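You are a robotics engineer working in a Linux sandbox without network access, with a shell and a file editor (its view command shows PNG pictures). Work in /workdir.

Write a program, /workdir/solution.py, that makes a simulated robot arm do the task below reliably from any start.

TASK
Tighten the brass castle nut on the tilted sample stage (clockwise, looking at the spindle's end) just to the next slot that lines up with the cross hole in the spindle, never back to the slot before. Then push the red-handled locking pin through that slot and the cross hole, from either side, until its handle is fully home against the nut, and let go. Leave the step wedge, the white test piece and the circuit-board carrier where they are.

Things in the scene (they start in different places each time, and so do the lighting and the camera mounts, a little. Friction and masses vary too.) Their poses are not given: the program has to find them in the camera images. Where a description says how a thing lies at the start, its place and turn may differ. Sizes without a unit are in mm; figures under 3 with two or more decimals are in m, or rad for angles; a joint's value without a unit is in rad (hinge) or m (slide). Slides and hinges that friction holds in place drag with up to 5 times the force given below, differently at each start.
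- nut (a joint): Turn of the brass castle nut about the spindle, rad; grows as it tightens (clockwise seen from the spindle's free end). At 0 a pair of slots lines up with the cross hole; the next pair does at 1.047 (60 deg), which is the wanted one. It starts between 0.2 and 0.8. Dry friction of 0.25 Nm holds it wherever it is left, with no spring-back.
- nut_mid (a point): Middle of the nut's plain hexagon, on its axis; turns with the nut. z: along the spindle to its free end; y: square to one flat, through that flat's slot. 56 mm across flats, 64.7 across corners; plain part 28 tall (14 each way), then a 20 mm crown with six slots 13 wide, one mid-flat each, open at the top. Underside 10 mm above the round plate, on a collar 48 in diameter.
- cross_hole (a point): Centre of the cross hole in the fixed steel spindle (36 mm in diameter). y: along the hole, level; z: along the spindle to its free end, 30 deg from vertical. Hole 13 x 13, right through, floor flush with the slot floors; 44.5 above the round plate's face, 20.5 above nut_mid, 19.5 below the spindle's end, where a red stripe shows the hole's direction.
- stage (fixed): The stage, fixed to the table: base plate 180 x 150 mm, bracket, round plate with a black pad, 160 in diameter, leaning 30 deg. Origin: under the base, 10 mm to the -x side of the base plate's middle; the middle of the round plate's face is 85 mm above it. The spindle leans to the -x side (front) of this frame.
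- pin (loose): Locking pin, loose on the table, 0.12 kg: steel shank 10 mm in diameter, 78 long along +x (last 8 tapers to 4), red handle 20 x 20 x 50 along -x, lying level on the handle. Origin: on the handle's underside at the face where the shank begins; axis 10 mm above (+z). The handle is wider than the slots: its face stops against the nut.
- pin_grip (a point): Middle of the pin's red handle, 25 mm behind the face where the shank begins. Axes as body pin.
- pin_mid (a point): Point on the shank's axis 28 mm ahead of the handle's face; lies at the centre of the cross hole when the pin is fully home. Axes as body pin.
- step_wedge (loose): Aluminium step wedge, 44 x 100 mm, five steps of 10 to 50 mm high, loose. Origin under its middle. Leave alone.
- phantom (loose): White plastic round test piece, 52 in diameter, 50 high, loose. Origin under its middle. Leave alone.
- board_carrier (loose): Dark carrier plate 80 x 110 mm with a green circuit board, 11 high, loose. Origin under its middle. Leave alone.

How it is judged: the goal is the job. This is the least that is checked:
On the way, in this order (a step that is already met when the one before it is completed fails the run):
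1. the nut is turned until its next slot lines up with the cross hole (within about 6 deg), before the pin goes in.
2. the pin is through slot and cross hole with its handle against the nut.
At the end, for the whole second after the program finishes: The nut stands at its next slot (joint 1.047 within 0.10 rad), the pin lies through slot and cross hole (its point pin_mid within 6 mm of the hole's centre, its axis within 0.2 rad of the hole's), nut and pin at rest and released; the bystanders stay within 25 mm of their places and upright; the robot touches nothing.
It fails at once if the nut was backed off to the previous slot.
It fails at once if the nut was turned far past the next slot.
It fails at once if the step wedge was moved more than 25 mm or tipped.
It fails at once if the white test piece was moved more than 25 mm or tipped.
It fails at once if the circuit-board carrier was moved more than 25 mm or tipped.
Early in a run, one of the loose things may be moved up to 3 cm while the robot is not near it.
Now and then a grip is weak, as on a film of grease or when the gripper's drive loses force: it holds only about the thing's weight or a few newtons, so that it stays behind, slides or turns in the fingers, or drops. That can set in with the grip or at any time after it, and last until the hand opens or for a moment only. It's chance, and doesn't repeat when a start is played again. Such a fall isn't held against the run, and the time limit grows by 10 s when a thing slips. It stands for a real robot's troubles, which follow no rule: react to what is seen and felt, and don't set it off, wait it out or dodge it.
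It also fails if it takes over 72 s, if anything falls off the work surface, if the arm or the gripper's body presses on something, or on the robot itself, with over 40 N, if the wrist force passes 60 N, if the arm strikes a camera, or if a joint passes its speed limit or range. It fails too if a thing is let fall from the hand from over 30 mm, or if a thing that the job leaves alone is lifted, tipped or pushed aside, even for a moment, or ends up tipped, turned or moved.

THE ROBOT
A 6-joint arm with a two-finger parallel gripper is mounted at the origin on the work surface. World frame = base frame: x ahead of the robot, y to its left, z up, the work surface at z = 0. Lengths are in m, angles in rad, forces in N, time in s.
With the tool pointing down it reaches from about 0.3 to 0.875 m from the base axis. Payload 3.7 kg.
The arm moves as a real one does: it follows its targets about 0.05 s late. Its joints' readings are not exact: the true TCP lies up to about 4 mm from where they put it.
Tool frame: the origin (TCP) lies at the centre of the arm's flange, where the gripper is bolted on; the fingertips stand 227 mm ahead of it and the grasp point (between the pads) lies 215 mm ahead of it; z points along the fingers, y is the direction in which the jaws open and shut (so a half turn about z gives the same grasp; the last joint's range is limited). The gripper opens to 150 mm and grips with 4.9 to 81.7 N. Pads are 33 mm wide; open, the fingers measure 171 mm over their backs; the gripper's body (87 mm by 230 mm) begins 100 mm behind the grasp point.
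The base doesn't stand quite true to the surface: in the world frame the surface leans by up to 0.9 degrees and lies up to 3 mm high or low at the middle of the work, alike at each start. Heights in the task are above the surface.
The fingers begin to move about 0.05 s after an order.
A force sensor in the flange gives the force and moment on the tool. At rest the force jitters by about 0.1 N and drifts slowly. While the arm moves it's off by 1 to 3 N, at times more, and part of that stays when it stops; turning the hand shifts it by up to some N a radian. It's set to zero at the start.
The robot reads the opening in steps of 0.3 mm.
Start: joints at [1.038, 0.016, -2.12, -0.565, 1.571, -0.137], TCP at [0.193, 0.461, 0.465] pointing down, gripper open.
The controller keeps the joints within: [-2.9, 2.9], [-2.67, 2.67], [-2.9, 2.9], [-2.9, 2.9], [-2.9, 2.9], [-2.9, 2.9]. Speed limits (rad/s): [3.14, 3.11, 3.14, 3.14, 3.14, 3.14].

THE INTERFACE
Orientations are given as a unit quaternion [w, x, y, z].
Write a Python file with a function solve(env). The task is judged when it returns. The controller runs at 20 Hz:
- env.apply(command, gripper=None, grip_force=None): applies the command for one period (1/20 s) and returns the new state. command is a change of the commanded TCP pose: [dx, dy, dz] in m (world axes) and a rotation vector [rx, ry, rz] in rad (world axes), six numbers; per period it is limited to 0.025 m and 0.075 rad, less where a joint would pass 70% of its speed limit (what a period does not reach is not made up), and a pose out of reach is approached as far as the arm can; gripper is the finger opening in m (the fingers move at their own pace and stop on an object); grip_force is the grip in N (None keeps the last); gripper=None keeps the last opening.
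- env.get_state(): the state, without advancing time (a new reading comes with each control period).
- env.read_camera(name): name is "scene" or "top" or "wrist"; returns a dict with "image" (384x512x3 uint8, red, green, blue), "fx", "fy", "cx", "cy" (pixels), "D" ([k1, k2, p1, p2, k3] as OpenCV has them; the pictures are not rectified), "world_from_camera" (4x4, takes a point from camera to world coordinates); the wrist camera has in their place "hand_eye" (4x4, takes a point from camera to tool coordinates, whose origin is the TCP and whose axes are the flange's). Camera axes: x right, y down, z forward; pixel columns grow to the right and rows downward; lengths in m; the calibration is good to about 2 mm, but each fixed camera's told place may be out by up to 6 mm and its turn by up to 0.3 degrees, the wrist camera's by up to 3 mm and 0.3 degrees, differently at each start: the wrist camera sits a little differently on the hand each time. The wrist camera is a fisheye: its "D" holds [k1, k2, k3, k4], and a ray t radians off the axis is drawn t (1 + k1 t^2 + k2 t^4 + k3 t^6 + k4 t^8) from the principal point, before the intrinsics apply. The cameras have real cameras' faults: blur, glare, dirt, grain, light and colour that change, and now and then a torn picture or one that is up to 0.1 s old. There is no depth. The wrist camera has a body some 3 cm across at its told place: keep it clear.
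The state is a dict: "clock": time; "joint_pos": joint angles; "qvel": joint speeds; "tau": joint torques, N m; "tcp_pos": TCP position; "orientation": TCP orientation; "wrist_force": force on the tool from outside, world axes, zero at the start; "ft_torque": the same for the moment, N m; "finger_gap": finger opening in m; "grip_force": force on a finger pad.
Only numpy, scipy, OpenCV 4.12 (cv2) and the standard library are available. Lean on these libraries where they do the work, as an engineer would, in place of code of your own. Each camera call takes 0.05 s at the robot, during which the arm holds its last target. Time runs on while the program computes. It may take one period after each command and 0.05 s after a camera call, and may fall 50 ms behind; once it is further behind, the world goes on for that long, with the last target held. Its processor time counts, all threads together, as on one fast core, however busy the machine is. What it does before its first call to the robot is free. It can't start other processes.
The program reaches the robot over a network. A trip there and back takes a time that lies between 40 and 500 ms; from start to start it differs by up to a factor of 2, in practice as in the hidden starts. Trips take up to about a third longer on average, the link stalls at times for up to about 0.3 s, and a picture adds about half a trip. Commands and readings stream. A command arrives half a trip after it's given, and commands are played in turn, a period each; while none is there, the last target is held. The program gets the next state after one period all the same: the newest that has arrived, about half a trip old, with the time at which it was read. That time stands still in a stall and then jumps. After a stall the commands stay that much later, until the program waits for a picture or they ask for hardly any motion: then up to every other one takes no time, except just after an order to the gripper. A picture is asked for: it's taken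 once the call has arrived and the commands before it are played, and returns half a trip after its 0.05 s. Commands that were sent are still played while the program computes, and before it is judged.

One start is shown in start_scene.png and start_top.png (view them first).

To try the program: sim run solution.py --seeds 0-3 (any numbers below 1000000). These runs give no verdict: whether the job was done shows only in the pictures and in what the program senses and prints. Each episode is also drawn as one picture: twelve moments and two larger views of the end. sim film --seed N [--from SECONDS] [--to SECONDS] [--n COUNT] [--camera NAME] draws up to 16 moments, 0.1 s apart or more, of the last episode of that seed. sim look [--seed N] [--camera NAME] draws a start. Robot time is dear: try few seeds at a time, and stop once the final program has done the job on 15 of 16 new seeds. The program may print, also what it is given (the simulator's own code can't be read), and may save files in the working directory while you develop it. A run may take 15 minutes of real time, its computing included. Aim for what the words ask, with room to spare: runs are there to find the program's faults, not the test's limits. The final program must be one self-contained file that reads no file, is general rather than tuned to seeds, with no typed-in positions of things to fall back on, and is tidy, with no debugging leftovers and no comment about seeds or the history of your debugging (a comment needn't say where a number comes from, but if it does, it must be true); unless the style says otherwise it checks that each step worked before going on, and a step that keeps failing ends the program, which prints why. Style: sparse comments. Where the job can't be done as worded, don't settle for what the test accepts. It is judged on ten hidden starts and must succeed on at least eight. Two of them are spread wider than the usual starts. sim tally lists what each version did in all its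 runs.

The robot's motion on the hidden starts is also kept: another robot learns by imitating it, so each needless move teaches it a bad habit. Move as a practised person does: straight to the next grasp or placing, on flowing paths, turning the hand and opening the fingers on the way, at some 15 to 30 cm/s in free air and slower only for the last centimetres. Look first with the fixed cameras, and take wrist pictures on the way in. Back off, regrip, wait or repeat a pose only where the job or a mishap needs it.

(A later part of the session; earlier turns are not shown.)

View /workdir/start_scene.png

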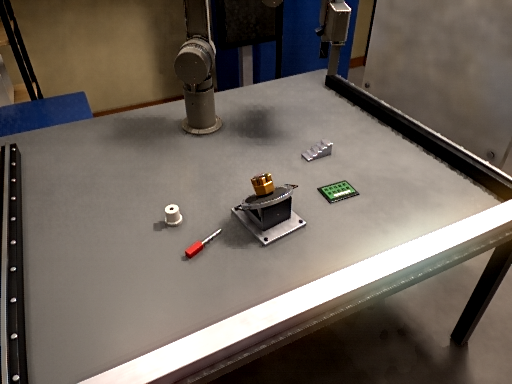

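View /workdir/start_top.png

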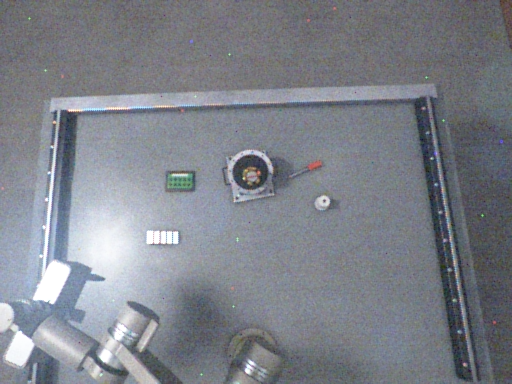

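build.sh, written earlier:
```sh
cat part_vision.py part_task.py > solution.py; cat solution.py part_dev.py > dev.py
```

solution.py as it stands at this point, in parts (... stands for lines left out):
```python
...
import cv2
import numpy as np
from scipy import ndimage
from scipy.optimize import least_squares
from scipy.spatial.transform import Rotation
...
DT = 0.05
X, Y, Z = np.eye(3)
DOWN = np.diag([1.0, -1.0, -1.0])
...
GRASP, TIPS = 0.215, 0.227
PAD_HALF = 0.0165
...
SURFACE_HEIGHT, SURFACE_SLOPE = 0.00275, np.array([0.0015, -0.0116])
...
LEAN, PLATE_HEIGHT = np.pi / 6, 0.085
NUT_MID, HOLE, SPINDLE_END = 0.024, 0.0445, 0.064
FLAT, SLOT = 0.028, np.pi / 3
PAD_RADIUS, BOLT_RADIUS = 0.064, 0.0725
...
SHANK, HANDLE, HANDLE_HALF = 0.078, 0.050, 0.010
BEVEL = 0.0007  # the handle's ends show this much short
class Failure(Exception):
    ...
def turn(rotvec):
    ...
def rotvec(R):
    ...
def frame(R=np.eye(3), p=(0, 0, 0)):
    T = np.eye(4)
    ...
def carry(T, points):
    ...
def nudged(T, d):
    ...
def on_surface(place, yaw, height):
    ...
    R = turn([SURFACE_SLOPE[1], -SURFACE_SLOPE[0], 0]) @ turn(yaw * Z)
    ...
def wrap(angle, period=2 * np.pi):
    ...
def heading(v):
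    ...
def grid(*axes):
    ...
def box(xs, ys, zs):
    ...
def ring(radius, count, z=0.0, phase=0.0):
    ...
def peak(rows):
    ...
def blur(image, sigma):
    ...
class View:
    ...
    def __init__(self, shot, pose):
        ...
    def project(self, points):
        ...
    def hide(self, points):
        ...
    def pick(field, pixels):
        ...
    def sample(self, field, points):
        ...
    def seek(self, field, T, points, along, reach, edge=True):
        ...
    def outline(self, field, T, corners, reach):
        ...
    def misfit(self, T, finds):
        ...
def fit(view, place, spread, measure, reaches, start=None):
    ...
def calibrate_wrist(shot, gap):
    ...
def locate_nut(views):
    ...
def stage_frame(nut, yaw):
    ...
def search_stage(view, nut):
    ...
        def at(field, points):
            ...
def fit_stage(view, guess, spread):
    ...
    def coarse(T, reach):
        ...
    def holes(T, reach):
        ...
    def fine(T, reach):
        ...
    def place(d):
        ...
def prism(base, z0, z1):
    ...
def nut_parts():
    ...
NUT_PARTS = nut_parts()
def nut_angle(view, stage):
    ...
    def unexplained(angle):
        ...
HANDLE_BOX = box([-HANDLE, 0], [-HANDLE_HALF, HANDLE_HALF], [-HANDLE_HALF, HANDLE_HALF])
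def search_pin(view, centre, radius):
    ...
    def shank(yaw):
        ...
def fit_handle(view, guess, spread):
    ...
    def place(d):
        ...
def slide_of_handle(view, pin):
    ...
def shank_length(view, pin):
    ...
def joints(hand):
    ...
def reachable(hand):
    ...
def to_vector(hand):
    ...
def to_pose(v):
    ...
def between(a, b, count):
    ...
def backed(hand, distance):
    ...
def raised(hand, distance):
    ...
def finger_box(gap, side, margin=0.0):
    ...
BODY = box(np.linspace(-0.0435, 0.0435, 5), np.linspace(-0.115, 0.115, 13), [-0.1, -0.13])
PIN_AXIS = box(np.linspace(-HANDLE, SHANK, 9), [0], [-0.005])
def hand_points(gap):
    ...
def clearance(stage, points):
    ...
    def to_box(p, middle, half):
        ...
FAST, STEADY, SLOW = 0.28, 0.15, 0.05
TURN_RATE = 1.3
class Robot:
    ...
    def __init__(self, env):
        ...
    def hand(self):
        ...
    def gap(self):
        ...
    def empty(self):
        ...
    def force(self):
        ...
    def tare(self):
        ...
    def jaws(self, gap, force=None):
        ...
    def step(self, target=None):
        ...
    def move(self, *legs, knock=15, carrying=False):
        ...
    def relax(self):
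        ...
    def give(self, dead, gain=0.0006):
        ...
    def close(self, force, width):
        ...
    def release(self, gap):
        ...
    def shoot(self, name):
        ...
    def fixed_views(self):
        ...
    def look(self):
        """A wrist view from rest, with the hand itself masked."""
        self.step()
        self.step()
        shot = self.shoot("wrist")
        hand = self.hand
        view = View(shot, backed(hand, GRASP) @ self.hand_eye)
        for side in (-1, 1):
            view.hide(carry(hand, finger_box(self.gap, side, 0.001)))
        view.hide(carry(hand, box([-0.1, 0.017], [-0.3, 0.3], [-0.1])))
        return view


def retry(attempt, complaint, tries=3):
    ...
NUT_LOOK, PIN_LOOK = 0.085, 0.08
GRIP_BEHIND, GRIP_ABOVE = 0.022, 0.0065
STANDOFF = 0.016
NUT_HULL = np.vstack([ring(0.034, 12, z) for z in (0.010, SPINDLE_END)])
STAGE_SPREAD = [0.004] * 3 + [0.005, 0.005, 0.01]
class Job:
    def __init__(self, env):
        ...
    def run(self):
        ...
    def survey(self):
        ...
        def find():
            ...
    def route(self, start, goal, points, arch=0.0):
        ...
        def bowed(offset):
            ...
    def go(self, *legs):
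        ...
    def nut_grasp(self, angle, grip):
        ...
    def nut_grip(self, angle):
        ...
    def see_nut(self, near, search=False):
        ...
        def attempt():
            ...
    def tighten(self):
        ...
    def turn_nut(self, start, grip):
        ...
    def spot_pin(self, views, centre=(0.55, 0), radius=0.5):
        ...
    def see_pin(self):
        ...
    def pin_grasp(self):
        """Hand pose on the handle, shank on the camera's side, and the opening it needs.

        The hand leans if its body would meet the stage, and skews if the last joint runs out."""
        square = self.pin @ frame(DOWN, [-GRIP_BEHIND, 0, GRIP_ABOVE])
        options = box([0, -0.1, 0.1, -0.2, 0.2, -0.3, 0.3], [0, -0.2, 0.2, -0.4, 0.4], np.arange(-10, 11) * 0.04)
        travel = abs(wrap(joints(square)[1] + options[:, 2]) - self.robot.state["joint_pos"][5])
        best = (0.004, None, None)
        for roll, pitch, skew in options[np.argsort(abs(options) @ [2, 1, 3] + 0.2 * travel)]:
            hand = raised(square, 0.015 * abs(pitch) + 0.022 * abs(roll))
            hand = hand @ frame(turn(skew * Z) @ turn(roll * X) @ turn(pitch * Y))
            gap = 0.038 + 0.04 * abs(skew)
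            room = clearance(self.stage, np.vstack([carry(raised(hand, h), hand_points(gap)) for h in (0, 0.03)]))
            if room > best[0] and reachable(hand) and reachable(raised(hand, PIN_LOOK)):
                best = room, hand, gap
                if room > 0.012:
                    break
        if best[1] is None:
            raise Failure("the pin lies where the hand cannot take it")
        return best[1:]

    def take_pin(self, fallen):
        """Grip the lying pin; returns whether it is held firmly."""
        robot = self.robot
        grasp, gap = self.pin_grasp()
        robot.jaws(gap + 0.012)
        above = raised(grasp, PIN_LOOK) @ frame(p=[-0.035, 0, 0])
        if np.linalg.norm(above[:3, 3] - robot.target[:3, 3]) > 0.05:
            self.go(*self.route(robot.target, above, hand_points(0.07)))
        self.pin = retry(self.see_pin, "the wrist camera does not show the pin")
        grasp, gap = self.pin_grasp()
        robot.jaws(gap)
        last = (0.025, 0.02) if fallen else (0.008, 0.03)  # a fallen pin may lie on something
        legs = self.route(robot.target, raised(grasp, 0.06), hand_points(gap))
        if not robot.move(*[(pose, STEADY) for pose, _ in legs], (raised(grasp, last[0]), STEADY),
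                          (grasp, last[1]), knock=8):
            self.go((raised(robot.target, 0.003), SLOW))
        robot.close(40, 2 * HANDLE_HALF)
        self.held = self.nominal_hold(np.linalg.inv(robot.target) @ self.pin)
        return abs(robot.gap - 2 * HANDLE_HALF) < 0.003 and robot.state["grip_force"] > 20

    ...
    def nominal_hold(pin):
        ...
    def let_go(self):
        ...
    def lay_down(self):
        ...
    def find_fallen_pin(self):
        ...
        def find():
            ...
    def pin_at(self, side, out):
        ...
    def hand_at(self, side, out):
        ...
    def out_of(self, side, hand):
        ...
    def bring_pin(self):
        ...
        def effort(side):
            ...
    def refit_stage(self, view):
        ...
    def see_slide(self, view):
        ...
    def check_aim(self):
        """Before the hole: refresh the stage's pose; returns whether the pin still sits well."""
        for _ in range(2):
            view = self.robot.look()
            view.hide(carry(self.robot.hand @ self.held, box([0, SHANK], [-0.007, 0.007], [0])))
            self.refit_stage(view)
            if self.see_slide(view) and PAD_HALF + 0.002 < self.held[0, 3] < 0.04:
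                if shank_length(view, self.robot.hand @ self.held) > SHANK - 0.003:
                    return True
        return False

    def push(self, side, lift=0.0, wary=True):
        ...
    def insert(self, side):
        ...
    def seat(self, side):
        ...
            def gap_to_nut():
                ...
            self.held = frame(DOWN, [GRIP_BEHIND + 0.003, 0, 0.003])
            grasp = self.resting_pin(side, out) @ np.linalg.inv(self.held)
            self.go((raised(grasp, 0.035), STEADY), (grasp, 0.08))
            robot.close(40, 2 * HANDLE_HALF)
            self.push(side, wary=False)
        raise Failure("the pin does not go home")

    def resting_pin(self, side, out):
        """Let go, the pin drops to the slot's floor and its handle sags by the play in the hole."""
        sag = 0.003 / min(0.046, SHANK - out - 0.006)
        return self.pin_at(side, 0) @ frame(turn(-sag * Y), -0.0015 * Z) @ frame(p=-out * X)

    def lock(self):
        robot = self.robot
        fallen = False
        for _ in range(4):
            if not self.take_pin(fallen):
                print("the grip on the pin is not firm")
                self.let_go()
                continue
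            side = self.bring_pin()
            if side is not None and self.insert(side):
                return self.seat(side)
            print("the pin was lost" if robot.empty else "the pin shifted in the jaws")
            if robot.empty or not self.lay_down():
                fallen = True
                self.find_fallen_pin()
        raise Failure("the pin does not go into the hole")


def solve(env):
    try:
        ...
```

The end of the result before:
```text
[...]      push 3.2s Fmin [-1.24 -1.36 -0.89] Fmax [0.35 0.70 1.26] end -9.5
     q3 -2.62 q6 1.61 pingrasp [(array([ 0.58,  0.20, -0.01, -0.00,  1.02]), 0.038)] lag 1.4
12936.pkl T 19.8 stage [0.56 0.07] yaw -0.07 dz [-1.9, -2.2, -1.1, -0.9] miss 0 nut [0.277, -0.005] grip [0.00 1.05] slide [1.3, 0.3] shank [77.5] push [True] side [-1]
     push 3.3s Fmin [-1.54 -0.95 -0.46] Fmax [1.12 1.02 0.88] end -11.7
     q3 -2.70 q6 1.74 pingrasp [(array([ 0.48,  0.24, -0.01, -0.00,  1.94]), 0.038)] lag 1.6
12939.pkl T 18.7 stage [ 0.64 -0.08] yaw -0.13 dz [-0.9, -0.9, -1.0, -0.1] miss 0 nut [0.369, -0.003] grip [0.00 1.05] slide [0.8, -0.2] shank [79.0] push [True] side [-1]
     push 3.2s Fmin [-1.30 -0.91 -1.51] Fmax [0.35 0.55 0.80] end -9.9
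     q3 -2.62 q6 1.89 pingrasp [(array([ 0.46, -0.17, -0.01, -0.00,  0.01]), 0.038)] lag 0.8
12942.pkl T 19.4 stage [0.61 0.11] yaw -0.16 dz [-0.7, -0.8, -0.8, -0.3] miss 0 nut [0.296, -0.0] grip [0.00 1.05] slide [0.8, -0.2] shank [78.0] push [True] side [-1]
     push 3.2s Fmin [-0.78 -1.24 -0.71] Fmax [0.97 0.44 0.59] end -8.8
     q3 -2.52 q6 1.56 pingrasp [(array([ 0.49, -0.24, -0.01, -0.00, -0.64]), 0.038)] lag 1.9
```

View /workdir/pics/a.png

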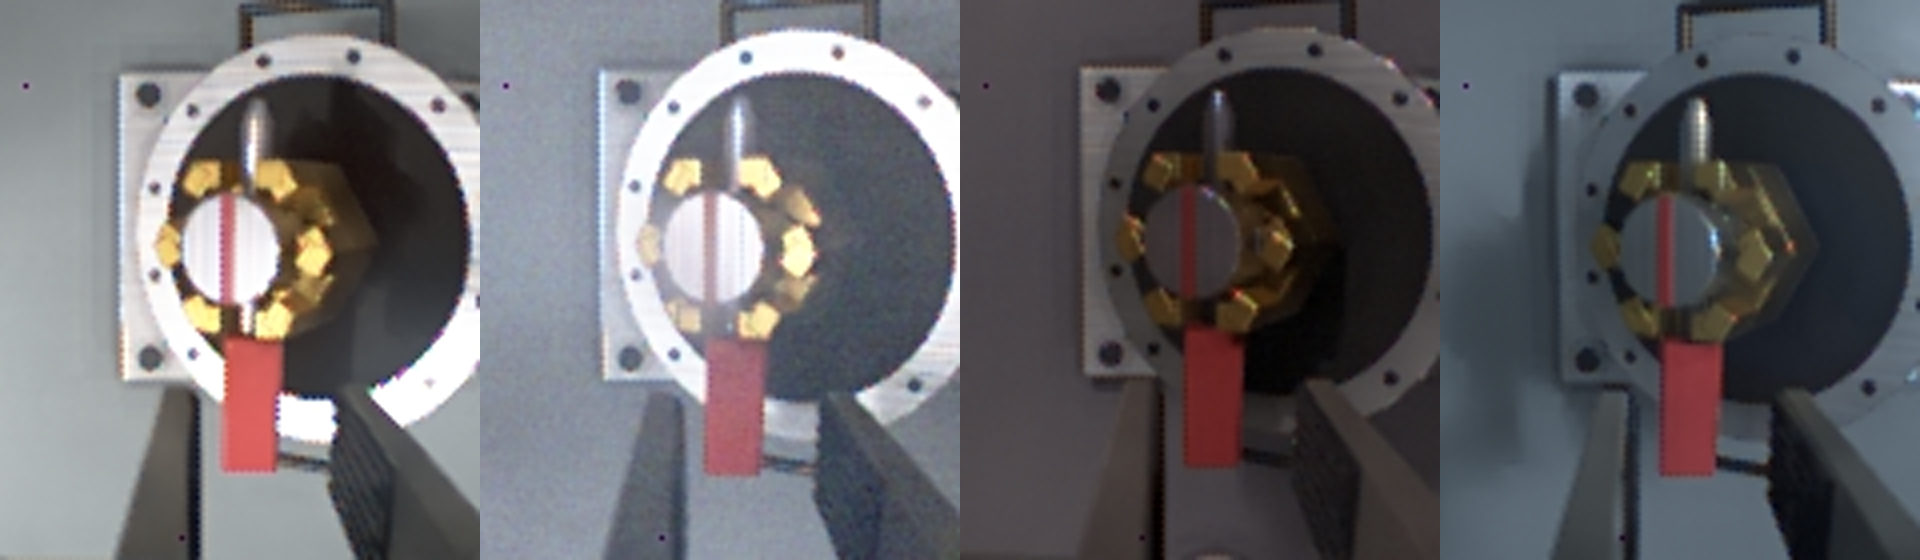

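```bash
cd /workdir; cat > part_fault.py <<'E'

_once = set()
def _first(k):
    if k in FAULT and k not in _once:
        _once.add(k); return True
_tn = Job.turn_nut
def _turn(self, *a):
    if _first('nut'):
        j = self.robot.jaws; self.robot.jaws = lambda g, f=None: j(g, 4.9)
        r = _tn(self, *a); del self.robot.jaws; return r
    return _tn(self, *a)
Job.turn_nut = _turn
_cl = Robot.close
def _close(self, force, width):
    for k, a in (('pitch6', .09), ('pitch20', .35), ('pitch50', .87)):
        if width < .03 and _first(k):
            T = self.target
            self.move((raised(T, .012 * a) @ frame(turn(a * Y)), .1)); _cl(self, force, width)
            self.move((raised(self.target, .11), .2), (raised(T, .11), .2))
            _LOG['fake'] = T; return
    if width < .03 and _first('skew'):
        T = self.target; self.jaws(.049); self.move((T @ frame(turn(.28 * Z)), .1))
    _cl(self, force, width)
Robot.close = _close
_tp = Job.take_pin
def _take(self, f):
    r = _tp(self, f)
    if 'fake' in _LOG: self.held = self.nominal_hold(np.linalg.inv(_LOG.pop('fake')) @ self.pin)
    return r
Job.take_pin = _take
_mv = Robot.move
def _move(self, *legs, **k):
    for name, at in (('stay', 0), ('drop', 28)):
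        if k.get('carrying') and _first(name):
            st = self.step; n = [0]
            def step(t=None):
                if n[0] == at: self.jaws(.026)
                if n[0] == at + (12 if at == 0 else 5): self.jaws(0.0)
                n[0] += 1; st(t)
            self.step = step; r = _mv(self, *legs, **k); del self.step; return r
    return _mv(self, *legs, **k)
Robot.move = _move
_ps = Job.push
def _push(self, side, lift=0.0, wary=True):
    if _first('low'):
        self.robot.jaws(0.0, 4.9); return _ps(self, side, -0.008, wary)
    if _first('high'):
        return _ps(self, side, 0.007, wary)
    if _first('short'):
        self.robot.move((self.hand_at(side, 0.03), .03)); return True
    return _ps(self, side, lift, wary)
Job.push = _push
E
mk(){ (cat dev.py; echo "FAULT=$2"; cat part_fault.py) > f_$1.py; sim run f_$1.py --seeds $3 | grep -v "^1 run"; }
declare -f mk > mk.sh
mk a "('nut','pitch20','short')" 8; mk b "('drop','high')" 9; mk c "('skew','pitch6')" 10; python3 sum.py 3
```

View /workdir/pics/a.png

```text
seed 8: ran (29.1 s, 0.24 s of it while the program computed)
  peaks (forces smoothed over 0.04 s; joint_speed as a share of its limit): {'wrist_N': 10.36, 'joint_speed': 0.72}
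  printed:
    the nut is 0.72 rad short of the slot
    stopped: the pin is not in the hole
    /workdir/data/r_1799214309_16553.pkl
seed 8 drawn, picture: /workdir/pics/film_26_8.png
seed 9: ran (29.87 s, 0.83 s of it while the program computed)
  peaks (forces smoothed over 0.04 s; joint_speed as a share of its limit): {'wrist_N': 13.39, 'joint_speed': 0.42}
  printed:
    the pin was lost
    the grip on the pin is not firm
    the grip on the pin is not firm
    the grip on the pin is not firm
    stopped: the pin does not go into the hole
    /workdir/data/r_1799214323_17583.pkl
seed 9 drawn, picture: /workdir/pics/film_27_9.png
seed 10: ran (26.07 s, 0.15 s of it while the program computed)
  peaks (forces smoothed over 0.04 s; joint_speed as a share of its limit): {'wrist_N': 13.68, 'joint_speed': 0.47}
  printed:
    the pin stopped 76 mm short
    the pin stopped 76 mm short
    /workdir/data/r_1799214340_18569.pkl
seed 10 drawn, picture: /workdir/pics/film_28_10.png
16553.pkl T 27.6 stage [ 0.59 -0.00] yaw 0.17 dz [-2.3, -3.0, -2.9, -0.6, -0.7, -0.6, -0.7] miss 0 nut [0.275, 0.323, -0.001] grip [0.00 1.05] slide [-3.2, None, None, None] shank [84.5] push [] side [1]
     q3 -2.67 q6 2.90 pingrasp [(array([ 0.49, -0.25, -0.01, -0.00, -3.44]), 0.041)] lag 9.1
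17583.pkl T 28.5 stage [ 0.50 -0.06] yaw 0.17 dz [0.8, 0.6] miss 0 nut [0.675, 0.016] grip [0.17 1.05] slide [] shank [] push [] side [None]
     q3 -2.71 q6 1.86 pingrasp [(array([ 0.62, -0.23, -0.01, -0.00, -0.13]), 0.038)] lag 4.5
18569.pkl T 24.6 stage [ 0.65 -0.12] yaw -0.21 dz [-2.0, -1.9, -1.8, -2.3, -2.2, -1.2] miss 0 nut [0.708, 0.002] grip [0.00 1.05] slide [0.8, 0.3, -0.2, 0.3, -0.2, -0.7] shank [75.5, 75.0, 75.0] push [False, False, True] side [-1]
     push 1.0s Fmin [-0.21  0.00  0.00] Fmax [0.00 0.01 0.06] end -14.4
     push 1.0s Fmin [-0.29  0.00 -0.27] Fmax [0.44 0.11 0.00] end -14.2
     push 3.2s Fmin [-5.70 -4.59 -8.67] Fmax [0.44 4.36 1.45] end -10.6
     q3 -2.62 q6 2.88 pingrasp [(array([ 0.43, -0.30, -0.01, -0.00,  2.09]), 0.048)] lag 0.8
```

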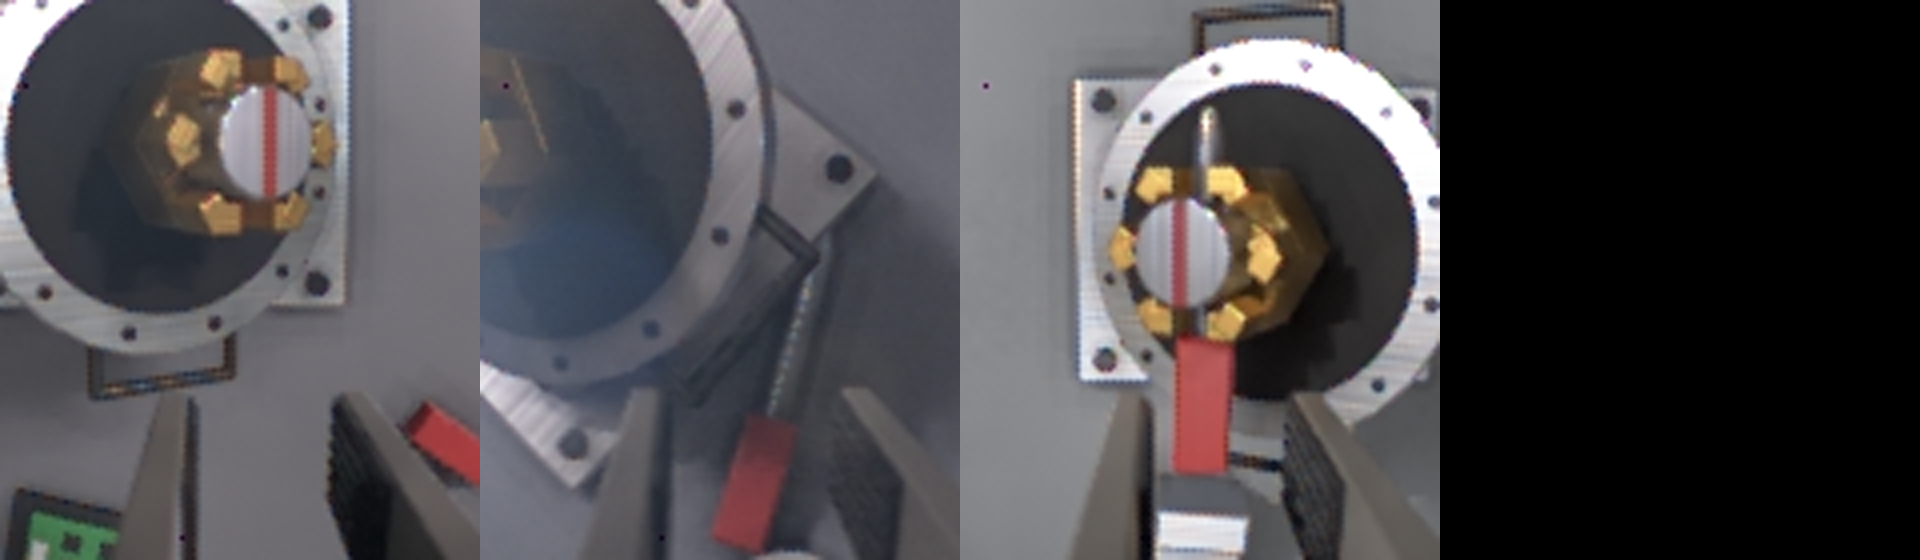

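```bash
cd /workdir; python3 show.py -2; python3 show.py -2 17.2 20 2; cp pics/a.png pics/b.png;  python3 show.py -3 | tail -22
```

View /workdir/pics/a.png

View /workdir/pics/film_27_9.png

```text
0.00 locate_nut 1 0 [ 0.49 -0.06  0.12]
0.00 calibrate_wrist 2 0 (array([ 71.17, -19.05,  20.28]), array([-9.96, -9.96, 89.64]))
0.00 nut_grip 2 0 (np.float64(0.17453292519943295), 1.0471975511965976)
3.17 fit_stage 3 56 (array([500.30, -57.45,  89.96]), array([-0.58,  0.09,  9.51]))
3.17 nut_angle 3 56 0.6752835937549783
3.17 nut_grip 3 56 (np.float64(0.17453292519943295), 1.0471975511965976)
4.83 close 3 92 None
4.83 turn_nut 3 113 1.0471975511965976
6.28 release 3 117 None
7.62 fit_stage 4 140 (array([499.95, -57.88,  89.75]), array([-0.55,  0.18,  9.51]))
7.62 nut_angle 4 140 0.015516148769802236
7.62 pin_grasp 4 140 (array([-0.01, -0.00, -0.23]), np.float64(0.038))
9.41 fit_handle 5 172 (array([ 637.45, -237.71,   16.45]), array([-0.66, -0.13, -7.45]))
9.41 pin_grasp 5 172 (array([-0.01, -0.00, -0.13]), np.float64(0.038))
11.16 close 5 211 None
7.62 take_pin 5 211 True
11.52 bring_pin 5 249 None
13.92 pin_grasp 6 259 (array([ 0.35, -0.20,  0.81]), np.float64(0.047599999999999996))
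15.42 fit_handle 7 284 (array([ 515.52, -169.74,   15.47]), array([-0.65,  0.08, 28.74]))
15.42 pin_grasp 7 284 (array([ 0.36, -0.18,  0.88]), np.float64(0.054))
18.08 close 7 340 None
13.92 take_pin 7 340 False
18.53 release 7 344 None
19.74 pin_grasp 7 364 (array([ 0.36, -0.18,  0.88]), np.float64(0.054))
19.94 fit_handle 8 366 (array([ 513.65, -169.17,   15.47]), array([-0.67,  0.12, 35.17]))
19.94 pin_grasp 8 366 (array([ 0.37, -0.16,  0.91]), np.float64(0.0508))
22.47 close 8 420 None
19.74 take_pin 8 420 False
22.91 release 8 424 None
24.12 pin_grasp 8 444 (array([ 0.37, -0.16,  0.91]), np.float64(0.0508))
24.27 fit_handle 9 446 (array([ 512.81, -170.71,   15.48]), array([-0.67,  0.13, 36.21]))
24.27 pin_grasp 9 446 (array([ 0.36, -0.17,  0.89]), np.float64(0.0492))
26.79 close 9 500 None
24.12 take_pin 9 500 False
27.24 release 9 505 None
17.24 p [ 496.27 -180.01   43.87] e [ 1.33 -0.38 -2.63] [0.02 0.04 0.00] F [-1.85  0.26  0.64] Mz -0.02 g 54.0 0 
17.34 p [ 496.62 -180.32   42.85] e [ 1.69 -0.00 -3.59] [-0.06  0.05 -0.03] F [-2.09  0.60 -0.10] Mz -0.04 g 54.0 0 
17.44 p [ 496.46 -180.23   40.57] e [ 1.55 -0.16 -3.32] [-0.03  0.05 -0.01] F [-1.19  0.33 -0.91] Mz -0.02 g 54.0 0 
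17.54 p [ 496.34 -180.15   38.36] e [ 1.45 -0.28 -3.10] [-0.01  0.05  0.00] F [-1.52  0.49 -0.77] Mz -0.01 g 54.0 0 
17.64 p [ 496.33 -180.14   36.32] e [ 1.36 -0.27 -2.90] [-0.00  0.05  0.00] F [-1.22  0.36 -0.77] Mz -0.03 g 54.0 0 
17.74 p [ 496.33 -180.14   34.37] e [ 1.17 -0.23 -2.44] [-0.00  0.04  0.00] F [-0.96  0.24 -0.86] Mz -0.02 g 54.0 0 
17.84 p [ 496.30 -180.11   32.63] e [ 0.85 -0.20 -1.66] [0.01 0.04 0.01] F [-1.72 -0.05 -0.36] Mz -0.01 g 54.0 0 
17.94 p [ 496.29 -180.10   31.36] e [ 0.52 -0.14 -0.86] [0.01 0.04 0.01] F [-1.53  0.01 -0.59] Mz -0.01 g 54.0 0 
18.03 p [ 496.29 -180.11   30.74] e [ 0.32 -0.08 -0.38] [0.01 0.05 0.01] F [-1.30  0.01 -0.67] Mz -0.01 g 54.0 0 
18.14 p [ 496.34 -180.14   30.53] e [ 0.25  0.00 -0.19] [-0.00  0.05  0.00] F [-1.48  0.04 -0.52] Mz -0.03 g 54.0 0 {'gripper': 0.0, 'grip_force': 40}
18.24 p [ 496.35 -180.15   30.53] e [ 0.25  0.02 -0.20] [-0.01  0.05 -0.00] F [-1.19  0.09 -0.58] Mz -0.02 g 51.9 0 
18.34 p [ 496.35 -180.15   30.53] e [ 0.25  0.01 -0.19] [-0.00  0.04  0.00] F [-1.28  0.09 -0.58] Mz -0.01 g 37.5 0 
18.44 p [ 496.79 -181.25   31.00] e [-0.08  1.00 -0.94] [-0.17 -0.03  0.08] F [-4.45  5.90 -2.88] Mz 0.55 g 25.6 33 
18.53 p [ 496.89 -181.79   31.16] e [-0.26  1.22 -1.20] [-0.22 -0.03  0.11] F [-3.17  5.41 -2.36] Mz 0.52 g 25.3 33 
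18.64 p [ 496.90 -181.93   31.18] e [-0.33  1.32 -1.26] [-0.23 -0.03  0.11] F [-3.36  4.79 -1.84] Mz 0.49 g 25.0 33 
18.74 p [ 496.63 -181.32   30.92] e [-0.17  0.75 -0.86] [-0.14  0.04  0.03] F [-1.20  0.05  0.27] Mz -0.01 g 33.5 0 
18.84 p [ 496.33 -181.08   30.69] e [-0.43  0.42 -0.23] [-0.08  0.04  0.05] F [-0.70 -0.05 -0.04] Mz -0.01 g 39.3 0 
18.94 p [ 496.05 -180.73   30.43] e [-1.46  0.26  2.53] [0.00 0.04 0.08] F [-1.02 -0.10  0.11] Mz -0.02 g 40.0 0 
19.04 p [ 495.39 -179.97   31.59] e [-3.64 -0.14  8.26] [0.18 0.04 0.13] F [-2.12  1.01  0.27] Mz -0.03 g 40.0 0 
19.13 p [ 494.82 -179.31   36.93] e [-6.35 -0.25 15.24] [0.29 0.04 0.16] F [-1.99  0.49  1.15] Mz -0.02 g 40.0 0 
19.24 p [ 494.96 -179.33   50.11] e [-7.71  0.23 18.70] [0.27 0.04 0.14] F [-3.46  0.50  1.13] Mz -0.04 g 40.0 0 
19.34 p [ 495.27 -179.56   67.26] e [-7.59  0.56 18.46] [0.19 0.04 0.11] F [-0.63  0.77  0.58] Mz -0.04 g 40.0 0 
19.44 p [ 495.82 -179.90   85.60] e [-5.39  0.63 13.33] [0.04 0.05 0.03] F [-1.71  0.14  0.22] Mz -0.03 g 40.0 0 
19.54 p [ 496.65 -180.53  100.52] e [-2.40  0.92  6.16] [-0.16  0.05 -0.06] F [-1.86  1.20  0.24] Mz -0.03 g 40.0 0 
19.64 p [ 496.85 -180.69  108.79] e [-0.26  0.68  0.99] [-0.21  0.05 -0.08] F [-1.45 -0.14 -0.86] Mz -0.02 g 40.0 0 
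19.74 p [ 496.56 -180.44  110.95] e [ 0.41  0.14 -0.58] [-0.11  0.05 -0.04] F [-1.56  0.45 -0.23] Mz -0.04 g 40.0 0 
19.94 p [ 496.14 -180.12  110.50] e [ 0.21 -0.34 -0.13] [0.01 0.05 0.01] F [-1.99  0.48  0.49] Mz -0.05 g 40.0 0 
8.84 close 4 167 None
8.84 turn_nut 4 197 1.0471975511965976
10.68 release 4 202 None
12.09 fit_stage 5 225 (array([586.16,  -1.24,  85.78]), array([-0.52,  0.08,  9.66]))
12.09 nut_angle 5 225 -0.0013067987039319202
12.09 pin_grasp 5 225 (array([-0.01, -0.00, -3.46]), np.float64(0.046))
15.96 fit_handle 6 296 (array([ 472.19, -246.11,   16.29]), array([ -0.30,   0.87, 158.14]))
15.96 pin_grasp 6 296 (array([-0.01, -0.00, -3.44]), np.float64(0.0412))
18.03 close 6 344 None
12.09 take_pin 6 373 True
19.93 bring_pin 6 427 1
22.73 fit_stage 7 429 (array([585.02,  -0.82,  88.00]), array([-0.57,  0.21,  9.61]))
22.73 slide_of_handle 7 429 -0.003199999999999932
22.73 shank_length 7 429 0.08450000000000002
22.62 check_aim 7 429 True
25.75 release 7 490 None
27.05 fit_stage 8 512 (array([585.59,  -0.65,  87.96]), array([-0.68,  0.15,  9.65]))
27.05 slide_of_handle 8 512 None
27.40 fit_stage 9 514 (array([585.58,  -0.64,  87.99]), array([-0.75,  0.12,  9.62]))
27.40 slide_of_handle 9 514 None
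27.62 fit_stage 10 516 (array([585.57,  -0.65,  87.97]), array([-0.78,  0.13,  9.62]))
27.62 slide_of_handle 10 516 None
```

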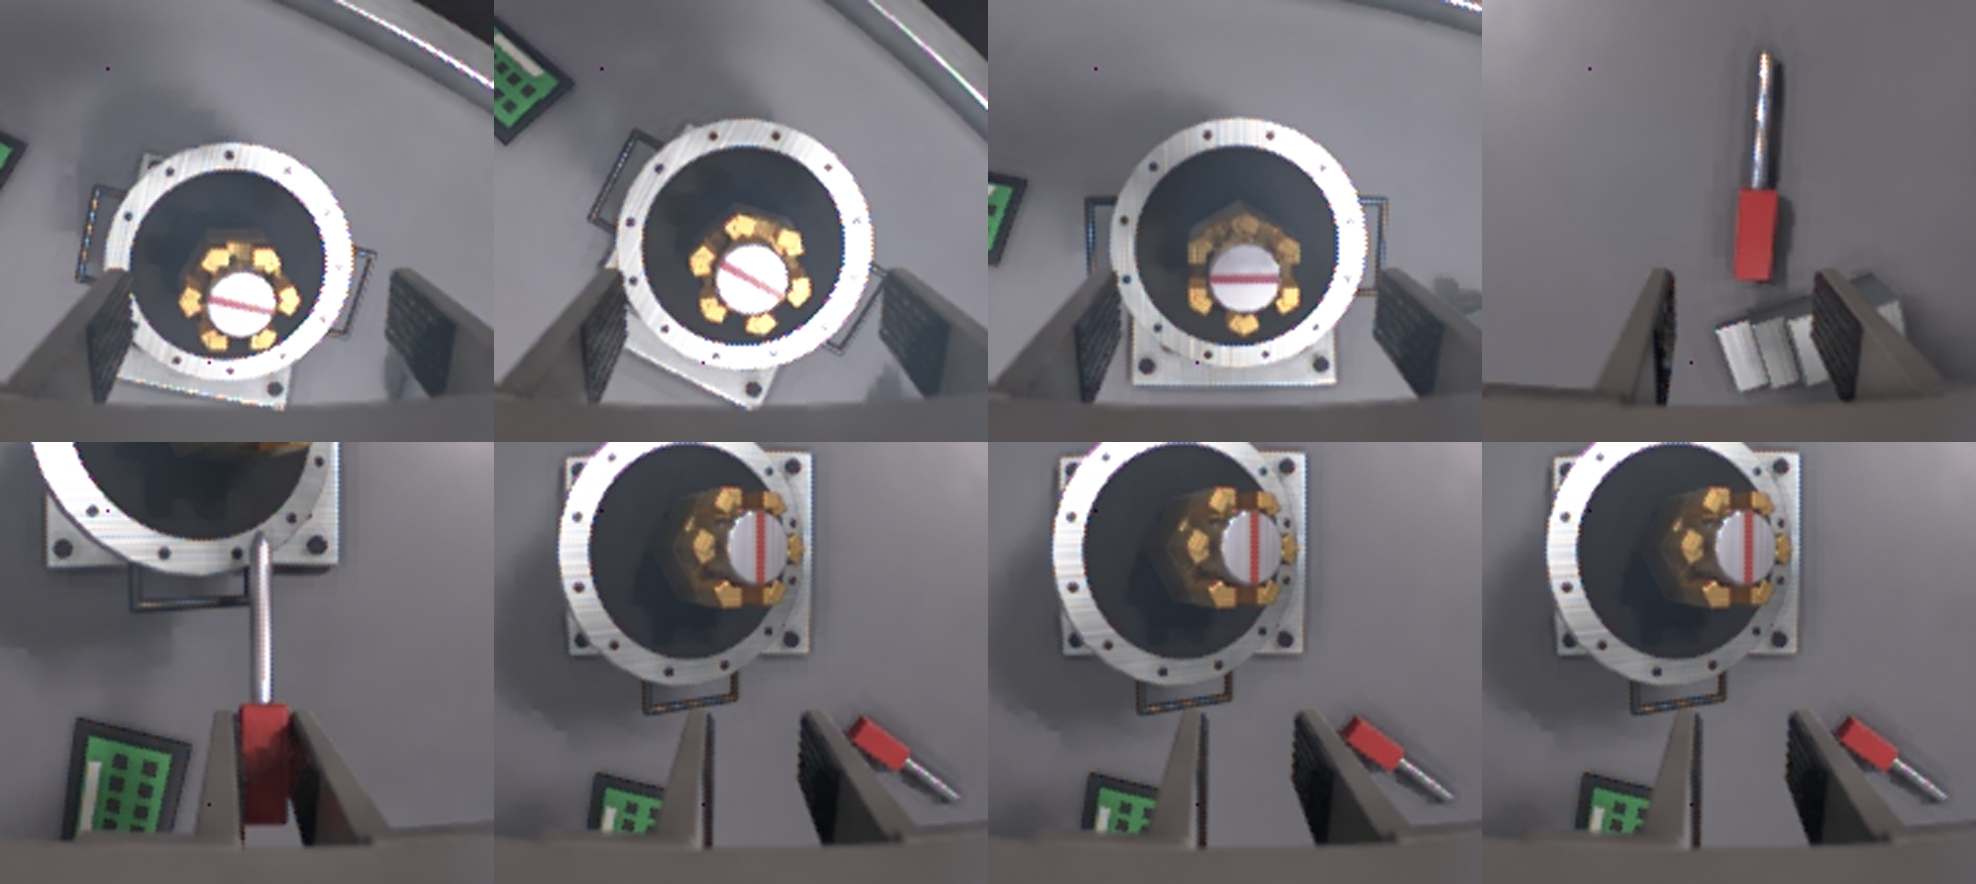

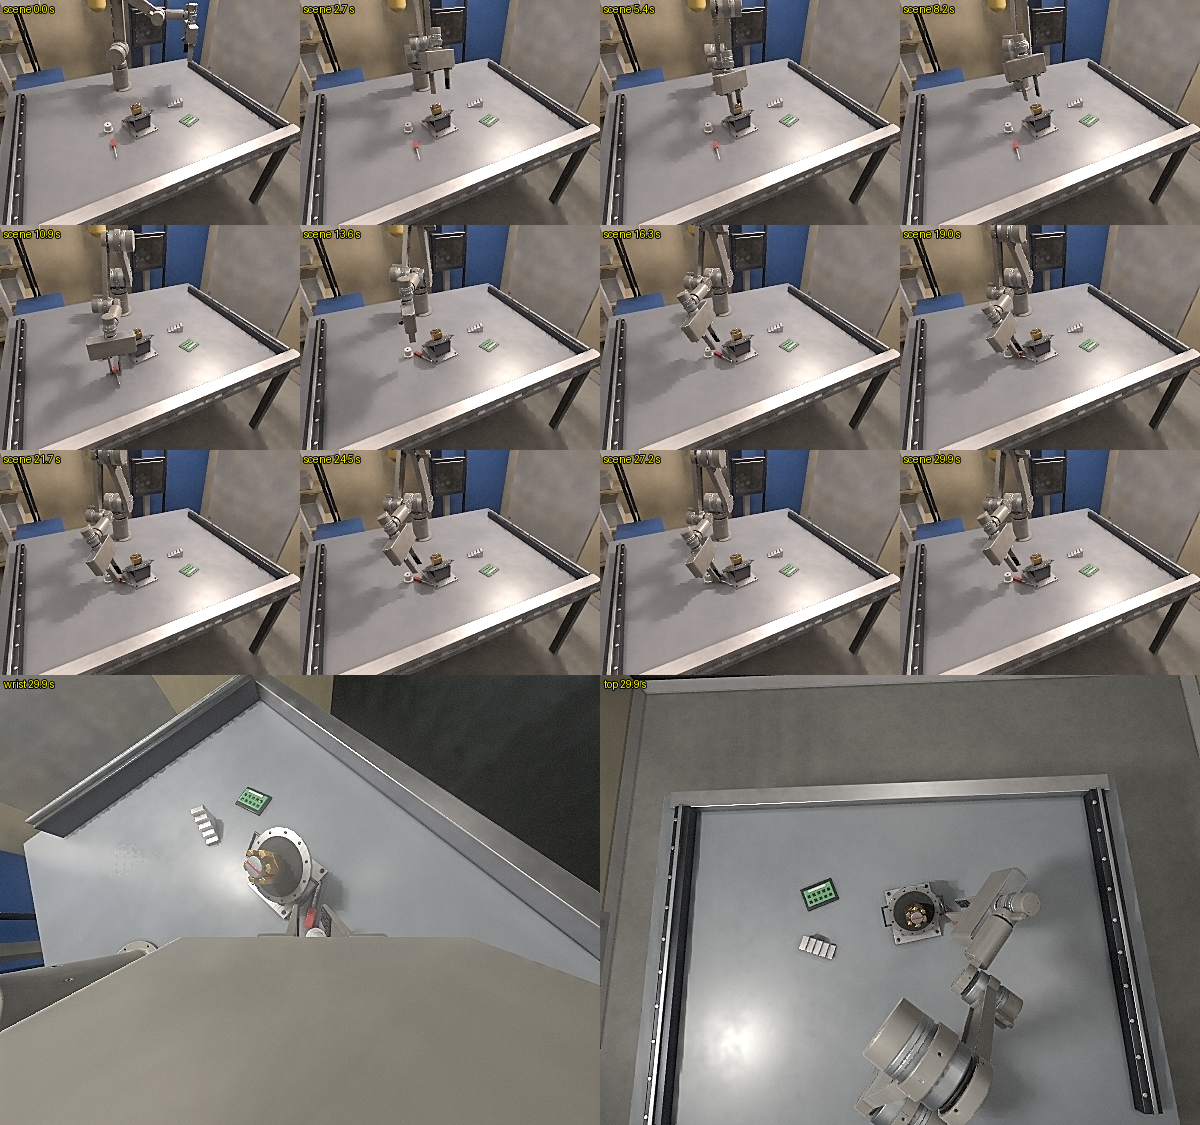

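```bash
cd /workdir; python3 - <<'E'
s=open('part_task.py').read()
def rep(a,b):
    global s
    assert s.count(a)==1,a
    s=s.replace(a,b)
rep("if shank_length(view, self.robot.hand @ self.held) > SHANK - 0.003:","if abs(shank_length(view, self.robot.hand @ self.held) - SHANK) < 0.0035:")
rep("box([0, -0.1, 0.1, -0.2, 0.2, -0.3, 0.3], [0, -0.2, 0.2, -0.4, 0.4], np.arange(-10, 11) * 0.04)","box(np.arange(-4, 5) * 0.1, np.arange(-3, 4) * 0.2, np.arange(-8, 9) * 0.05)")
rep("abs(options) @ [2, 1, 3] + 0.2 * travel","abs(options) @ [2, 1, 4] + 0.25 * travel")
rep("""            gap = 0.038 + 0.04 * abs(skew)
            room = clearance(self.stage, np.vstack([carry(raised(hand, h), hand_points(gap)) for h in (0, 0.03)]))
""","""            gap = 0.038 + 0.04 * abs(skew) + 0.015 * abs(roll)
            points = [carry(raised(hand, h), hand_points(gap)) for h in (0, 0.03)]
            if skew:
                points.append(carry(square @ frame(turn(skew * Z), GRIP_ABOVE * Z), PIN_AXIS + GRIP_BEHIND * X))
            room = clearance(self.stage, np.vstack(points))
""")
rep("last = (0.025, 0.02) if fallen","last = (0.05, 0.018) if fallen")
rep("""        self.held = self.nominal_hold(np.linalg.inv(robot.target) @ self.pin)
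        return abs(robot.gap - 2 * HANDLE_HALF) < 0.003 and robot.state["grip_force"] > 20
""","""        pin = np.linalg.inv(robot.target) @ self.pin
        self.held = self.nominal_hold(pin)
        widest = 2 * HANDLE_HALF * (1 + abs(pin[1, 2])) + 0.003
        return not robot.empty and robot.gap < widest and robot.state["grip_force"] > 20
""")
a=s.index("    def seat(");b=s.index("    def resting_pin")
s=s[:a]+'''    def gap_to_nut(self, side):
        """How far the released pin's handle is from the nut, or None if it is not in the hole."""
        for _ in range(2):
            view = self.robot.look()
            self.refit_stage(view)
            view.hide(carry(self.stage, NUT_HULL * [0.85, 0.85, 1]))
            slide = slide_of_handle(view, self.resting_pin(side, 0))
            if slide is not None and -0.06 < slide < 0.005:
                return -slide
        return None

    def seat(self, side):
        """Let go and see that the handle is home, pushing on if it is not; False if the pin fell."""
        robot = self.robot
        for _ in range(4):
            robot.release(0.036)
            self.go((raised(robot.target, 0.06), STEADY))
            out = self.gap_to_nut(side)
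            if out is None or out < 0.0025:
                return out is not None
            print(f"the handle is {1000 * out:.0f} mm from the nut")
            self.held = frame(DOWN, [GRIP_BEHIND + 0.003, 0, 0.003])
            grasp = self.resting_pin(side, out) @ np.linalg.inv(self.held)
            self.go((raised(grasp, 0.035), STEADY), (grasp, 0.08))
            robot.close(40, 2 * HANDLE_HALF)
            self.push(side, wary=False)
        robot.release(0.036)
        raise Failure("the pin does not go home")

'''+s[b:]
rep("""            if side is not None and self.insert(side):
                return self.seat(side)
            print("the pin was lost" if robot.empty else "the pin shifted in the jaws")
            if robot.empty or not self.lay_down():
                fallen = True
                self.find_fallen_pin()
""","""            if side is not None and self.insert(side):
                if self.seat(side):
                    return
            elif not robot.empty:
                print("the pin shifted in the jaws")
                if self.lay_down():
                    continue
            print("the pin was lost")
            fallen = True
            self.find_fallen_pin()
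""")
rep("""        hand = self.hand
        view = View(""","""        hand = self.hand
        if np.linalg.norm(to_vector(hand) - to_vector(self.target)) > 0.03:
            self.target = hand  # a joint at its limit left part of the way undone
        view = View(""")
open('part_task.py','w').write(s)
E
sh build.sh; . ./mk.sh;  mk a "('pitch20','short')" 9; mk b "('stay','pitch50','high')" 11; mk c "('drop','low')" 12; python3 sum.py 3
```

View /workdir/pics/a.png

```text
seed 9: ran (48.23 s, 0.12 s of it while the program computed)
  peaks (forces smoothed over 0.04 s; joint_speed as a share of its limit): {'wrist_N': 17.7, 'joint_speed': 0.7}
  printed:
    the pin shifted in the jaws
    the handle is 33 mm from the nut
    the handle is 4 mm from the nut
    the handle is 3 mm from the nut
    the handle is 3 mm from the nut
    stopped: the pin does not go home
    /workdir/data/r_1799214405_19721.pkl
seed 9 drawn, picture: /workdir/pics/film_29_9.png
seed 11: ran (44.61 s, 0.25 s of it while the program computed)
  peaks (forces smoothed over 0.04 s; joint_speed as a share of its limit): {'wrist_N': 15.07, 'joint_speed': 0.6}
  printed:
    the pin was lost
    the pin shifted in the jaws
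    /workdir/data/r_1799214437_20813.pkl
seed 11 drawn, picture: /workdir/pics/film_30_11.png
seed 12: ran (29.96 s, 0.17 s of it while the program computed)
  peaks (forces smoothed over 0.04 s; joint_speed as a share of its limit): {'wrist_N': 11.34, 'joint_speed': 0.39}
  printed:
    the pin was lost
    the pin stopped 78 mm short
    /workdir/data/r_1799214473_22008.pkl
seed 12 drawn, picture: /workdir/pics/film_31_12.png
19721.pkl T 46.9 stage [ 0.50 -0.06] yaw 0.17 dz [0.8, 0.6, 0.6, -0.6, -0.1, 0.7, 1.0, 1.0, 1.1] miss 0 nut [0.675, 0.014] grip [0.17 1.05] slide [-2.7, 0.3, 1.3, -33.2, -3.7, -3.2, -3.2] shank [68.5, 68.0, 79.5] push [False, False, False, False] side [-1, -1]
     push 1.4s Fmin [-2.40  0.00 -0.14] Fmax [1.47 7.10 5.12] end -2.9
     push 0.8s Fmin [0.00 0.00 0.00] Fmax [0.00 0.00 0.00] end -8.4
     push 0.7s Fmin [0.00 0.00 0.00] Fmax [0.00 0.00 0.00] end -10.8
     push 0.7s Fmin [0.00 0.00 0.00] Fmax [0.00 0.00 0.00] end -10.4
     q3 -2.71 q6 2.24 pingrasp [(array([ 0.62, -0.23, -0.01, -0.00, -0.13]), 0.038)] lag 8.3
20813.pkl T 43.1 stage [ 0.54 -0.05] yaw -0.28 dz [-1.9, -2.6, -0.8, -1.1, -0.9] miss 1 nut [0.533, -0.01] grip [0.00 1.05] slide [11.8, -0.2, 3.3, -2.2, -0.7] shank [73.0, 73.0, 78.5] push [False] side [None, -1, -1]
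     push 3.1s Fmin [-1.07 -3.22 -0.12] Fmax [1.23 0.69 7.80] end -1.6
     q3 -2.75 q6 1.68 pingrasp [(array([ 0.65, -0.19,  0.14,  0.13,  0.68]), 0.041)] lag 1.4
22008.pkl T 28.4 stage [0.63 0.10] yaw -0.19 dz [-1.6, -1.5, -0.6, -1.0, -0.7] miss 0 nut [0.757, -0.008] grip [0.00 1.05] slide [0.8, -1.7, 0.3, -0.2] shank [78.5, 78.0] push [False, True] side [None, -1]
     push 1.1s Fmin [-0.33 -0.60  0.00] Fmax [0.00 0.00 0.44] end -12.9
     push 3.2s Fmin [-2.25 -1.11 -1.04] Fmax [0.02 1.64 1.67] end -9.4
     q3 -2.53 q6 1.82 pingrasp [(array([ 0.51, -0.32, -0.01, -0.00,  1.14]), 0.038)] lag 3.9
```

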